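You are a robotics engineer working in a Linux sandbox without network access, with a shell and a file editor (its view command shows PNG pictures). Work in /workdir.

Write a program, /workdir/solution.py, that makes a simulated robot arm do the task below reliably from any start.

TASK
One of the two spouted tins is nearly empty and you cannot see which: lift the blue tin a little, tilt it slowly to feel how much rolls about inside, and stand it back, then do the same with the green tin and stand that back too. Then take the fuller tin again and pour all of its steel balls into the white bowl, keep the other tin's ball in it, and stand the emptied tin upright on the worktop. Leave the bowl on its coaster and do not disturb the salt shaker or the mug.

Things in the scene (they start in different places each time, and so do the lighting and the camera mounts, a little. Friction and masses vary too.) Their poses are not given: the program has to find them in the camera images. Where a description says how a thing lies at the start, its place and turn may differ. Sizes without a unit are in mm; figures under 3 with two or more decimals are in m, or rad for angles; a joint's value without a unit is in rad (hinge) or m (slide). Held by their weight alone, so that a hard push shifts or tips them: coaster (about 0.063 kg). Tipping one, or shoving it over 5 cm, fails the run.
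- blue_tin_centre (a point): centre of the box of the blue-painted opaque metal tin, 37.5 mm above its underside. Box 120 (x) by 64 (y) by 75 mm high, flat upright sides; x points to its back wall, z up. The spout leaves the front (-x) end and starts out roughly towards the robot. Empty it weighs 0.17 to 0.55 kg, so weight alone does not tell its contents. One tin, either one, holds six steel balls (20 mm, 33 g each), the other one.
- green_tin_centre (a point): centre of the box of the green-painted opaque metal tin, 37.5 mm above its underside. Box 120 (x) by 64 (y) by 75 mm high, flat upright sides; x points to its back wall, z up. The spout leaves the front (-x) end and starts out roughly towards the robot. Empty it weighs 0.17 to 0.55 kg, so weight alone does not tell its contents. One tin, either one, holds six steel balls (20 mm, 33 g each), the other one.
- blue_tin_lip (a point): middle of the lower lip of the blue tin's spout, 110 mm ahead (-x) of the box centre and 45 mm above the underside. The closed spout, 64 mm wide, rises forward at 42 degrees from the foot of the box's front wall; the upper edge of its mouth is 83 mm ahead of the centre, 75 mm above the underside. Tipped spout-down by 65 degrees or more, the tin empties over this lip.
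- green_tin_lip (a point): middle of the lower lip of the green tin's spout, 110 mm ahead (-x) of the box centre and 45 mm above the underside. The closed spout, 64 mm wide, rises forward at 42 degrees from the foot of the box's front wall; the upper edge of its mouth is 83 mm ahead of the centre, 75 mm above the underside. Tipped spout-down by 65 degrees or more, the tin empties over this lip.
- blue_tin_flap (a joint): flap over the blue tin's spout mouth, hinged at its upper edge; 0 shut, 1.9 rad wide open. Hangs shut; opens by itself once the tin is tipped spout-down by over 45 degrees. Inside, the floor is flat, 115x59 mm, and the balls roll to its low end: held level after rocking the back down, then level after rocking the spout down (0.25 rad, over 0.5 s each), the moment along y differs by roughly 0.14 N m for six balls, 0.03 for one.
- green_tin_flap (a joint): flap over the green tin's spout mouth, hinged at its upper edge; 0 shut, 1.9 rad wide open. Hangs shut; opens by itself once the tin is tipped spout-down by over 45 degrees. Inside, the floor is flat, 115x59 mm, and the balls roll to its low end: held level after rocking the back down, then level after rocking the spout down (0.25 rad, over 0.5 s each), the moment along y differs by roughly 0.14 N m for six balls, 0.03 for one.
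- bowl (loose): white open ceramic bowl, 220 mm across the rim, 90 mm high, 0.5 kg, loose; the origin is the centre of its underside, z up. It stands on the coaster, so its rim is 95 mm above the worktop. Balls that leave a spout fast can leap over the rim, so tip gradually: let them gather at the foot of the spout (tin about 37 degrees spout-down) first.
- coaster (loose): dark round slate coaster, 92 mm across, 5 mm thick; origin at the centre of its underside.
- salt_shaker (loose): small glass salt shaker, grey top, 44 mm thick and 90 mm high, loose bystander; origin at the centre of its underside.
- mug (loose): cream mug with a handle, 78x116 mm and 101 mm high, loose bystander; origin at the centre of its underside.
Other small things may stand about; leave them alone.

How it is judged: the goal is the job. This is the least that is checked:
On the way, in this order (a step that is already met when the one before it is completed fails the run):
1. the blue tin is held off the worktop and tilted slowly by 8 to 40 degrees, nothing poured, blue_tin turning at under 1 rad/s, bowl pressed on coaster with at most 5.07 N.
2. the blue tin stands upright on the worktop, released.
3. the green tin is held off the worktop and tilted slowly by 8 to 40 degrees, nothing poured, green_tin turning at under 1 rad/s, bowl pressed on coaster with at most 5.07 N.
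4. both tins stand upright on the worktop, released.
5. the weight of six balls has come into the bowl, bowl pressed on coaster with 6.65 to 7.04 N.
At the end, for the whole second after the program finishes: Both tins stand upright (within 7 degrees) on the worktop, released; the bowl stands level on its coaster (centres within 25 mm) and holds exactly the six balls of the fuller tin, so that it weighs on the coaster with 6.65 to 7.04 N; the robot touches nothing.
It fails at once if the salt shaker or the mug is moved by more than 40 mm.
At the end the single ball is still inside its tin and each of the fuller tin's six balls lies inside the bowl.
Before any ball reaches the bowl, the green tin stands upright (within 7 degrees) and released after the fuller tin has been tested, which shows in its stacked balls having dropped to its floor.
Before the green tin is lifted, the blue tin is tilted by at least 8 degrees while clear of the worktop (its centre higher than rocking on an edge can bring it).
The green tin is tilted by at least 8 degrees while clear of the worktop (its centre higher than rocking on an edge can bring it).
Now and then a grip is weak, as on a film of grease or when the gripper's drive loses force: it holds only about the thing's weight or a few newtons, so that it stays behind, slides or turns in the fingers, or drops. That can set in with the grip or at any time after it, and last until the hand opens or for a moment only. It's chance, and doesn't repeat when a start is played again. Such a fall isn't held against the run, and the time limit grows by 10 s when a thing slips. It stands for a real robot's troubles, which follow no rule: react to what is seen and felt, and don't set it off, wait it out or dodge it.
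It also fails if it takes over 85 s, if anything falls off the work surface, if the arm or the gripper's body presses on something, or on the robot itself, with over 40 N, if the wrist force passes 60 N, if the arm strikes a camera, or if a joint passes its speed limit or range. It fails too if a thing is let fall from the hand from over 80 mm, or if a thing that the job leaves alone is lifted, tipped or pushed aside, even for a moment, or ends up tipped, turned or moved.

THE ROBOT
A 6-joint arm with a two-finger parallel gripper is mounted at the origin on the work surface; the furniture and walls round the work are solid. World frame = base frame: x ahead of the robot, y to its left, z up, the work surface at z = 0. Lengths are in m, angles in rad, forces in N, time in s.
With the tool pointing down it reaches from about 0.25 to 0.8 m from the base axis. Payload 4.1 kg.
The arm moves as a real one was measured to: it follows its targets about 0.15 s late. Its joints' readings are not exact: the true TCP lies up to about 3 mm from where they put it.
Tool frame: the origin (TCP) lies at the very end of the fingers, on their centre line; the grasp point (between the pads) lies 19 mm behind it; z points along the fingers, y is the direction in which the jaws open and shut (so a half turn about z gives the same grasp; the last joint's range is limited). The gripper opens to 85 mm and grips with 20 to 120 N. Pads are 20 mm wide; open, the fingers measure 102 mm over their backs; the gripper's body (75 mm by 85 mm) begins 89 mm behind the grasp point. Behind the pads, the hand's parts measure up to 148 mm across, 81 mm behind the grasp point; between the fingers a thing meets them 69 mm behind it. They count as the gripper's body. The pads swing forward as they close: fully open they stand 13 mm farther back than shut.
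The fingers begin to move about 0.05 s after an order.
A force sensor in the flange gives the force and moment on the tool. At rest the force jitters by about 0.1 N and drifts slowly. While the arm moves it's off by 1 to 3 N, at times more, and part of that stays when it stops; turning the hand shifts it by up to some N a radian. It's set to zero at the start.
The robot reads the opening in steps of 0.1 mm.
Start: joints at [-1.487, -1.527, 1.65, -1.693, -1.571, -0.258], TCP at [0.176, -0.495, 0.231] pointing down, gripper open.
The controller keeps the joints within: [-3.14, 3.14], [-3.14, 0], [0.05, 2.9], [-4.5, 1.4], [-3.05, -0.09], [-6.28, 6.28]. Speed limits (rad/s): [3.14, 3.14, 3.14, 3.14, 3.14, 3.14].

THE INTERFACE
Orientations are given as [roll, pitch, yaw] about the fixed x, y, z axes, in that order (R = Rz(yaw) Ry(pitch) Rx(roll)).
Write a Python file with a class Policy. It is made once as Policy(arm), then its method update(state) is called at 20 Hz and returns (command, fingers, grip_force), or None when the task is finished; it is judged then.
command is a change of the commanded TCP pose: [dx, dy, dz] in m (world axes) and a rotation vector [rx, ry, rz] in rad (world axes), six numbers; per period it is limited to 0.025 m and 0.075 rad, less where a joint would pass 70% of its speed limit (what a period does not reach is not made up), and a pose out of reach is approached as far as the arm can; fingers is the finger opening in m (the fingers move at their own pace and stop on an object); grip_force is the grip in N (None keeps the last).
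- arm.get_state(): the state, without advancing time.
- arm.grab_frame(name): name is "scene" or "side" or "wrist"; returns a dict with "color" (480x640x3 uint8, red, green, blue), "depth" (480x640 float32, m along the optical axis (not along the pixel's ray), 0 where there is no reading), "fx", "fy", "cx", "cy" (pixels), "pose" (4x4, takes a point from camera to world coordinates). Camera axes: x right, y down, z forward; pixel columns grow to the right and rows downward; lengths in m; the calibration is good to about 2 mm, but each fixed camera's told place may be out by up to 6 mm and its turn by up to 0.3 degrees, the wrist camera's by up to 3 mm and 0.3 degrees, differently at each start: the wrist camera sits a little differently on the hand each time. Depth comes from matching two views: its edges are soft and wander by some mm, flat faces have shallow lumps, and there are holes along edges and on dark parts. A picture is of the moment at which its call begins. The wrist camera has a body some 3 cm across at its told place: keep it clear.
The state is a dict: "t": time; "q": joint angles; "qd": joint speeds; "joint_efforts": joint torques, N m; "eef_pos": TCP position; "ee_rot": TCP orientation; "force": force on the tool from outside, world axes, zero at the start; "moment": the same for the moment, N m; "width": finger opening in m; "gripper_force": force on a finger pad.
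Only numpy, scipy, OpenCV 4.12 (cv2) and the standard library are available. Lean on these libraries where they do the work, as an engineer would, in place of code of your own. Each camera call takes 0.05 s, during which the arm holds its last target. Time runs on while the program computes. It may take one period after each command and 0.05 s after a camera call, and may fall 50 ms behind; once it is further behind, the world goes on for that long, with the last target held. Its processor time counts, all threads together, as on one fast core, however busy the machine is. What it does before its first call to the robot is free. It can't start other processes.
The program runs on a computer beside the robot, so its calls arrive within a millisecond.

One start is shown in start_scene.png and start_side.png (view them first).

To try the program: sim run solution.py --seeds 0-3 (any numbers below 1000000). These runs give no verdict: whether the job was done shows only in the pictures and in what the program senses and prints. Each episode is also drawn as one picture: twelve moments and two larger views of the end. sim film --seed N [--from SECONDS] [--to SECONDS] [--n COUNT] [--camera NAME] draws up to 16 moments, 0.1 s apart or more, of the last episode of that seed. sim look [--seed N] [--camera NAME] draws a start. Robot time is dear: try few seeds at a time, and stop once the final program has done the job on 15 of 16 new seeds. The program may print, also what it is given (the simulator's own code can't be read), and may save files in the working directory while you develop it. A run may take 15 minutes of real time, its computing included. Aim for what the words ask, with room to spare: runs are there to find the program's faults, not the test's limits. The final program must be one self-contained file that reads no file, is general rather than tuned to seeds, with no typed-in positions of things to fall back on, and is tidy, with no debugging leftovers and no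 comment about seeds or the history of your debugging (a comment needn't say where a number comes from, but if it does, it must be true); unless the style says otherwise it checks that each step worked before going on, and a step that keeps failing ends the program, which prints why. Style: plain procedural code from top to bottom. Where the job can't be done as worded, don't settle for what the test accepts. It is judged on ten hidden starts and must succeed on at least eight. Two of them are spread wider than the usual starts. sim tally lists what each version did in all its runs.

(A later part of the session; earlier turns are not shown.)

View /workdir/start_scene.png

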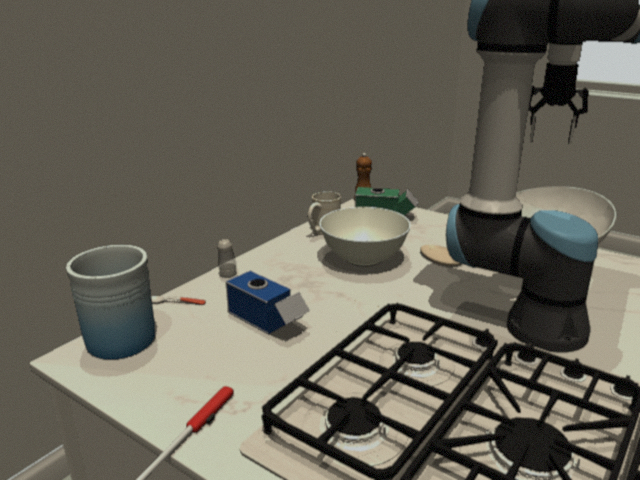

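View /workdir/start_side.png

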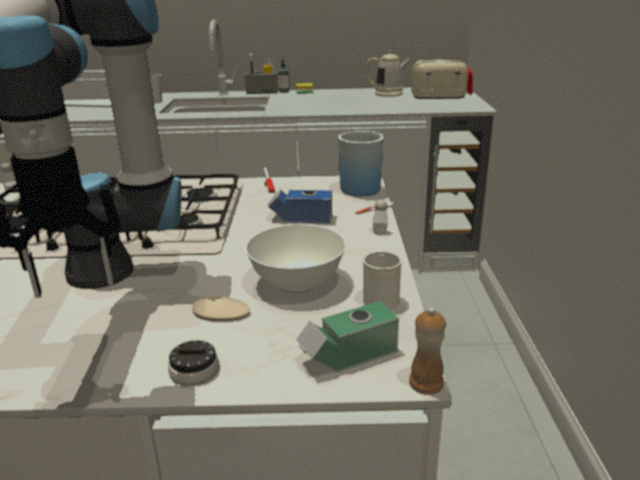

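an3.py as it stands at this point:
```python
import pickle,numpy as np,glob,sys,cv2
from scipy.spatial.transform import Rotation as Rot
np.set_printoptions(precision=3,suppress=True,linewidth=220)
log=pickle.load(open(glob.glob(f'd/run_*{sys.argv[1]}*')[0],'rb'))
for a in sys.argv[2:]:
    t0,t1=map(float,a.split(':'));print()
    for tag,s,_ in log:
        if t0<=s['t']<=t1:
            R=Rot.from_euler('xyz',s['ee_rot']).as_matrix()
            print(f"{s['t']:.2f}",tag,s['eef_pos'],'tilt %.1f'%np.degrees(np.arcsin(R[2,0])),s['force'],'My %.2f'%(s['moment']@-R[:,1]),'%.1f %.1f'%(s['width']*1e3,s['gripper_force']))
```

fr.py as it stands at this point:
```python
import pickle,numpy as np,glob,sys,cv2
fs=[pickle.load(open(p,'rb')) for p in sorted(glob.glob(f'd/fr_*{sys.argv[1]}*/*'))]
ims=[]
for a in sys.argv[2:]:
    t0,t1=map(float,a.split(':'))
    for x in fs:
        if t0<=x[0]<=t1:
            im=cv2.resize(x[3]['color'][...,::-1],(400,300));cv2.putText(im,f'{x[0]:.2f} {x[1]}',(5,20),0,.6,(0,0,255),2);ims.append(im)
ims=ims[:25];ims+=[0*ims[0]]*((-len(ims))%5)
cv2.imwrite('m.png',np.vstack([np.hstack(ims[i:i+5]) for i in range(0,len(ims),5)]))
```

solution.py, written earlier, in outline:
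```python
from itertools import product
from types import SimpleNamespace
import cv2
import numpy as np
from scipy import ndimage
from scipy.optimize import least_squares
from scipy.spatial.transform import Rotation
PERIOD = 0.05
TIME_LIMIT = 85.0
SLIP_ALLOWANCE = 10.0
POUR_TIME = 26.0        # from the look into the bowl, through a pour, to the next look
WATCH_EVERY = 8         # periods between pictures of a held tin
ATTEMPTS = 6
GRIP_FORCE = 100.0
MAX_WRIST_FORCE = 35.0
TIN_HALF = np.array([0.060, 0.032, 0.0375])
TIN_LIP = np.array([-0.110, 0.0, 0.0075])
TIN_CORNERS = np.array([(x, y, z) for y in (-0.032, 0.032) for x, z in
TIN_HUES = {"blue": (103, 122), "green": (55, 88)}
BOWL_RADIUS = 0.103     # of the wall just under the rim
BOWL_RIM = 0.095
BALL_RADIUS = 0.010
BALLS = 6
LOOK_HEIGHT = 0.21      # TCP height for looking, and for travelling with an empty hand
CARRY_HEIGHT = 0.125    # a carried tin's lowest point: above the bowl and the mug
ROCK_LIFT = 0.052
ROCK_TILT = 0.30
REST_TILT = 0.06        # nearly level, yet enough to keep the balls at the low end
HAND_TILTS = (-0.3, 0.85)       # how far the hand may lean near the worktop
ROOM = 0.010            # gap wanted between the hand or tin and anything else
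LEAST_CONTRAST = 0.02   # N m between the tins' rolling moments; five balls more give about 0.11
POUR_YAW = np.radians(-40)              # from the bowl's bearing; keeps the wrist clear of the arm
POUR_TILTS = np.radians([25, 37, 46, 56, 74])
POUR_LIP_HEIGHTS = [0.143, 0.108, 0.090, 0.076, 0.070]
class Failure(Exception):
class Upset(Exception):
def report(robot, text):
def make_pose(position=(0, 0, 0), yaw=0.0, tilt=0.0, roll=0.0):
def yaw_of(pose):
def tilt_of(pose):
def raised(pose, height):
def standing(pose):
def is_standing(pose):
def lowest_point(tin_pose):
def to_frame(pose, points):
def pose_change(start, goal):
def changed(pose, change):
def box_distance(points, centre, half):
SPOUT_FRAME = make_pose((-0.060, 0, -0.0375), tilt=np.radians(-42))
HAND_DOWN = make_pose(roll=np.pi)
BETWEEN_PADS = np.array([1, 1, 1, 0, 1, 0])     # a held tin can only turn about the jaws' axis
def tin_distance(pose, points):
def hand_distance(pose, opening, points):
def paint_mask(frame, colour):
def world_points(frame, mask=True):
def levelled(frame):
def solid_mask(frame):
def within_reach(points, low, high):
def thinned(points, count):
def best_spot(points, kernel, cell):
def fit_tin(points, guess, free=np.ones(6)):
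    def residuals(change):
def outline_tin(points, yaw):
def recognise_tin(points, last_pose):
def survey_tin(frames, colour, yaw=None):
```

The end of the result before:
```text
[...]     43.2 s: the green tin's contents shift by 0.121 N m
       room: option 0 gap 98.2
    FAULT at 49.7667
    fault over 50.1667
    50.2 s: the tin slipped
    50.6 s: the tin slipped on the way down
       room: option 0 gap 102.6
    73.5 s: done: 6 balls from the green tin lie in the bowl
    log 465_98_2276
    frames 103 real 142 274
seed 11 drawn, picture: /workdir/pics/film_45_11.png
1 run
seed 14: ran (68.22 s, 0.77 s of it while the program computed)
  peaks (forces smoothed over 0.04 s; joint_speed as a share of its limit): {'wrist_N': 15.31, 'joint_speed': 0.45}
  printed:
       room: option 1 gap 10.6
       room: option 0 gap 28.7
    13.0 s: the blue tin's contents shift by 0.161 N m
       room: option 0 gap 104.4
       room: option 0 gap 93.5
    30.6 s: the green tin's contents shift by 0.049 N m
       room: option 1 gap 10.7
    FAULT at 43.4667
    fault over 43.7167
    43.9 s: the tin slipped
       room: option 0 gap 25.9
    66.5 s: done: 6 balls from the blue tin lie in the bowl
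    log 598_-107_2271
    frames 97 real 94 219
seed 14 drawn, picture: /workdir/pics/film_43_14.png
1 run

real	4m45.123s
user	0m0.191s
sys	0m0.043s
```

```bash
cd /workdir; python3 an3.py 2266 38.5:41 | cut -c1-6,27-; python3 fr.py 2266 38:48 61:62; cat > t4.py <<'E'
from solution import *
import pickle,glob
ims=[]
for d in sorted(glob.glob('d/fr_*')):
    fs=[pickle.load(open(p,'rb')) for p in sorted(glob.glob(d+'/*'))]
    print(d,[np.round(find_bowl([x[3]]),3) for x in fs if x[1]=='look_down' and abs(x[4]['ee_rot'][2])<.001])
    ims.append(np.hstack([cv2.absdiff(fs[i][3]['color'],fs[i-2][3]['color'])[120:420,:,::-1]*3 for i in (0,1)]))
cv2.imwrite('m2.png',np.vstack(ims))
E
python3 t4.py
```

View /workdir/m.png

View /workdir/m2.png

```text

38.53 [ 0.523 -0.377  0.079] tilt -0.1 [-0.034  1.618 -7.768] My -0.01 60.7 109.0
38.58 [ 0.523 -0.376  0.086] tilt -0.1 [ 0.252  1.626 -6.898] My -0.00 60.7 109.0
38.63 [ 0.523 -0.377  0.094] tilt -0.1 [ 0.712  1.756 -7.297] My -0.02 60.7 109.0
38.68 [ 0.523 -0.377  0.103] tilt -0.1 [-0.278  1.514 -7.084] My -0.04 60.7 109.0
38.73 [ 0.523 -0.377  0.112] tilt -0.1 [-0.973  1.269 -6.507] My -0.03 60.7 109.0
38.78 [ 0.524 -0.377  0.121] tilt -0.1 [ 0.217  1.3   -6.947] My -0.03 60.7 109.0
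38.83 [ 0.524 -0.377  0.129] tilt -0.1 [ 0.51   1.002 -6.582] My -0.04 63.5 109.0
38.93 [ 0.524 -0.377  0.142] tilt -0.0 [ 0.5    0.404 -4.931] My -0.06 63.7 109.0
38.98 [ 0.524 -0.377  0.146] tilt -0.0 [ 0.296  0.926 -6.226] My -0.01 63.7 109.0
39.03 [ 0.523 -0.377  0.149] tilt -0.1 [-0.062  0.976 -5.829] My -0.01 63.7 109.0
39.08 [ 0.523 -0.377  0.152] tilt -0.0 [ 0.07   0.997 -5.966] My -0.05 63.7 109.0
39.13 [ 0.524 -0.376  0.153] tilt -0.0 [ 0.47   0.511 -6.038] My -0.07 63.7 109.0
39.18 [ 0.524 -0.375  0.154] tilt 0.1 [-0.088  0.424 -6.052] My -0.08 63.7 109.0
39.23 [ 0.524 -0.373  0.154] tilt 0.2 [ 0.271 -0.387 -5.934] My -0.09 63.7 109.0
39.28 [ 0.524 -0.369  0.154] tilt 0.4 [-0.204 -0.594 -6.941] My -0.07 63.7 109.0
39.38 [ 0.526 -0.36   0.155] tilt 1.1 [ 0.283  1.025 -5.322] My 0.06 63.7 109.0
39.43 [ 0.526 -0.356  0.155] tilt 1.4 [ 0.616  0.559 -6.181] My -0.03 63.7 109.0
39.48 [ 0.527 -0.35   0.155] tilt 1.8 [-0.116 -0.645 -5.426] My -0.01 63.7 109.0
39.53 [ 0.528 -0.343  0.156] tilt 2.3 [ 0.206  0.639 -6.323] My 0.06 63.7 109.0
39.58 [ 0.53  -0.335  0.156] tilt 2.9 [-0.505 -0.581 -6.098] My 0.10 63.7 109.0
39.63 [ 0.531 -0.325  0.156] tilt 3.6 [ 0.796 -0.197 -6.149] My 0.18 63.7 109.0
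39.68 [ 0.533 -0.315  0.157] tilt 4.3 [ 0.045 -0.231 -6.519] My 0.22 63.7 109.0
39.73 [ 0.534 -0.304  0.157] tilt 5.1 [-0.332  0.026 -5.064] My 0.24 63.7 109.0
39.83 [ 0.537 -0.282  0.158] tilt 6.6 [ 0.777  2.538 -6.021] My 0.50 63.7 109.0
39.88 [ 0.539 -0.274  0.158] tilt 7.3 [ 0.215 -0.685 -6.107] My 0.30 63.7 109.0
39.93 [ 0.54  -0.264  0.159] tilt 8.0 [-0.762 -0.542 -5.78 ] My 0.35 63.7 109.0
39.98 [ 0.542 -0.253  0.159] tilt 8.8 [-0.007 -0.289 -6.044] My 0.43 63.7 109.0
40.03 [ 0.544 -0.241  0.16 ] tilt 9.7 [-0.523  0.039 -5.627] My 0.51 63.7 109.0
40.08 [ 0.546 -0.228  0.16 ] tilt 10.6 [-0.916 -0.208 -4.758] My 0.59 63.7 109.0
40.13 [ 0.548 -0.214  0.161] tilt 11.5 [ 0.417 -0.504 -5.844] My 0.65 63.7 109.0
40.18 [ 0.55  -0.201  0.161] tilt 12.5 [-0.726 -0.851 -6.798] My 0.69 63.7 109.0
40.28 [ 0.553 -0.176  0.162] tilt 14.2 [ 0.251  2.825 -6.203] My 0.94 63.7 109.0
40.33 [ 0.554 -0.167  0.162] tilt 14.9 [-0.21  -0.676 -5.907] My 0.75 63.7 109.0
40.38 [ 0.556 -0.157  0.163] tilt 15.7 [ 0.069 -0.024 -5.598] My 0.77 63.7 109.0
40.43 [ 0.558 -0.146  0.163] tilt 16.5 [-0.227  1.159 -3.982] My 0.80 63.7 109.0
40.48 [ 0.559 -0.134  0.164] tilt 17.4 [-1.757  0.253 -3.152] My 0.78 63.7 109.0
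40.53 [ 0.561 -0.122  0.164] tilt 18.3 [-0.63  -2.66   0.708] My 0.30 63.7 0.0
40.58 [ 0.563 -0.11   0.165] tilt 19.1 [ 0.488  1.599 -0.537] My 0.63 63.7 0.0
40.63 [ 0.564 -0.101  0.165] tilt 19.8 [ 0.172  2.791 -0.06 ] My 0.72 63.7 0.0
40.68 arry_home/move [ 0.565 -0.095  0.166] tilt 20.2 [0.244 2.609 0.464] My 0.69 63.7 0.0
40.78 arry_home/move [ 0.566 -0.09   0.166] tilt 20.6 [0.526 1.595 0.241] My 0.63 50.3 0.0
40.83 arry_home/move [ 0.566 -0.09   0.166] tilt 20.6 [-0.087  1.055  0.228] My 0.62 42.8 0.0
40.88 arry_home/move [ 0.566 -0.09   0.166] tilt 20.6 [0.095 0.841 0.122] My 0.59 35.2 0.0
40.93  0.566 -0.09   0.166] tilt 20.6 [0.089 1.088 0.084] My 0.58 27.8 0.0
40.98  0.566 -0.09   0.166] tilt 20.6 [0.097 1.037 0.27 ] My 0.59 20.3 0.0
d/fr_465_98_2276 [array([0.466, 0.098]), array([0.465, 0.098])]
d/fr_475_92_2266 [array([0.493, 0.031]), array([0.475, 0.092])]
d/fr_549_46_2270 [array([0.55 , 0.045]), array([0.549, 0.046])]
d/fr_598_-107_2271 [array([ 0.595, -0.102]), array([ 0.598, -0.107])]
```

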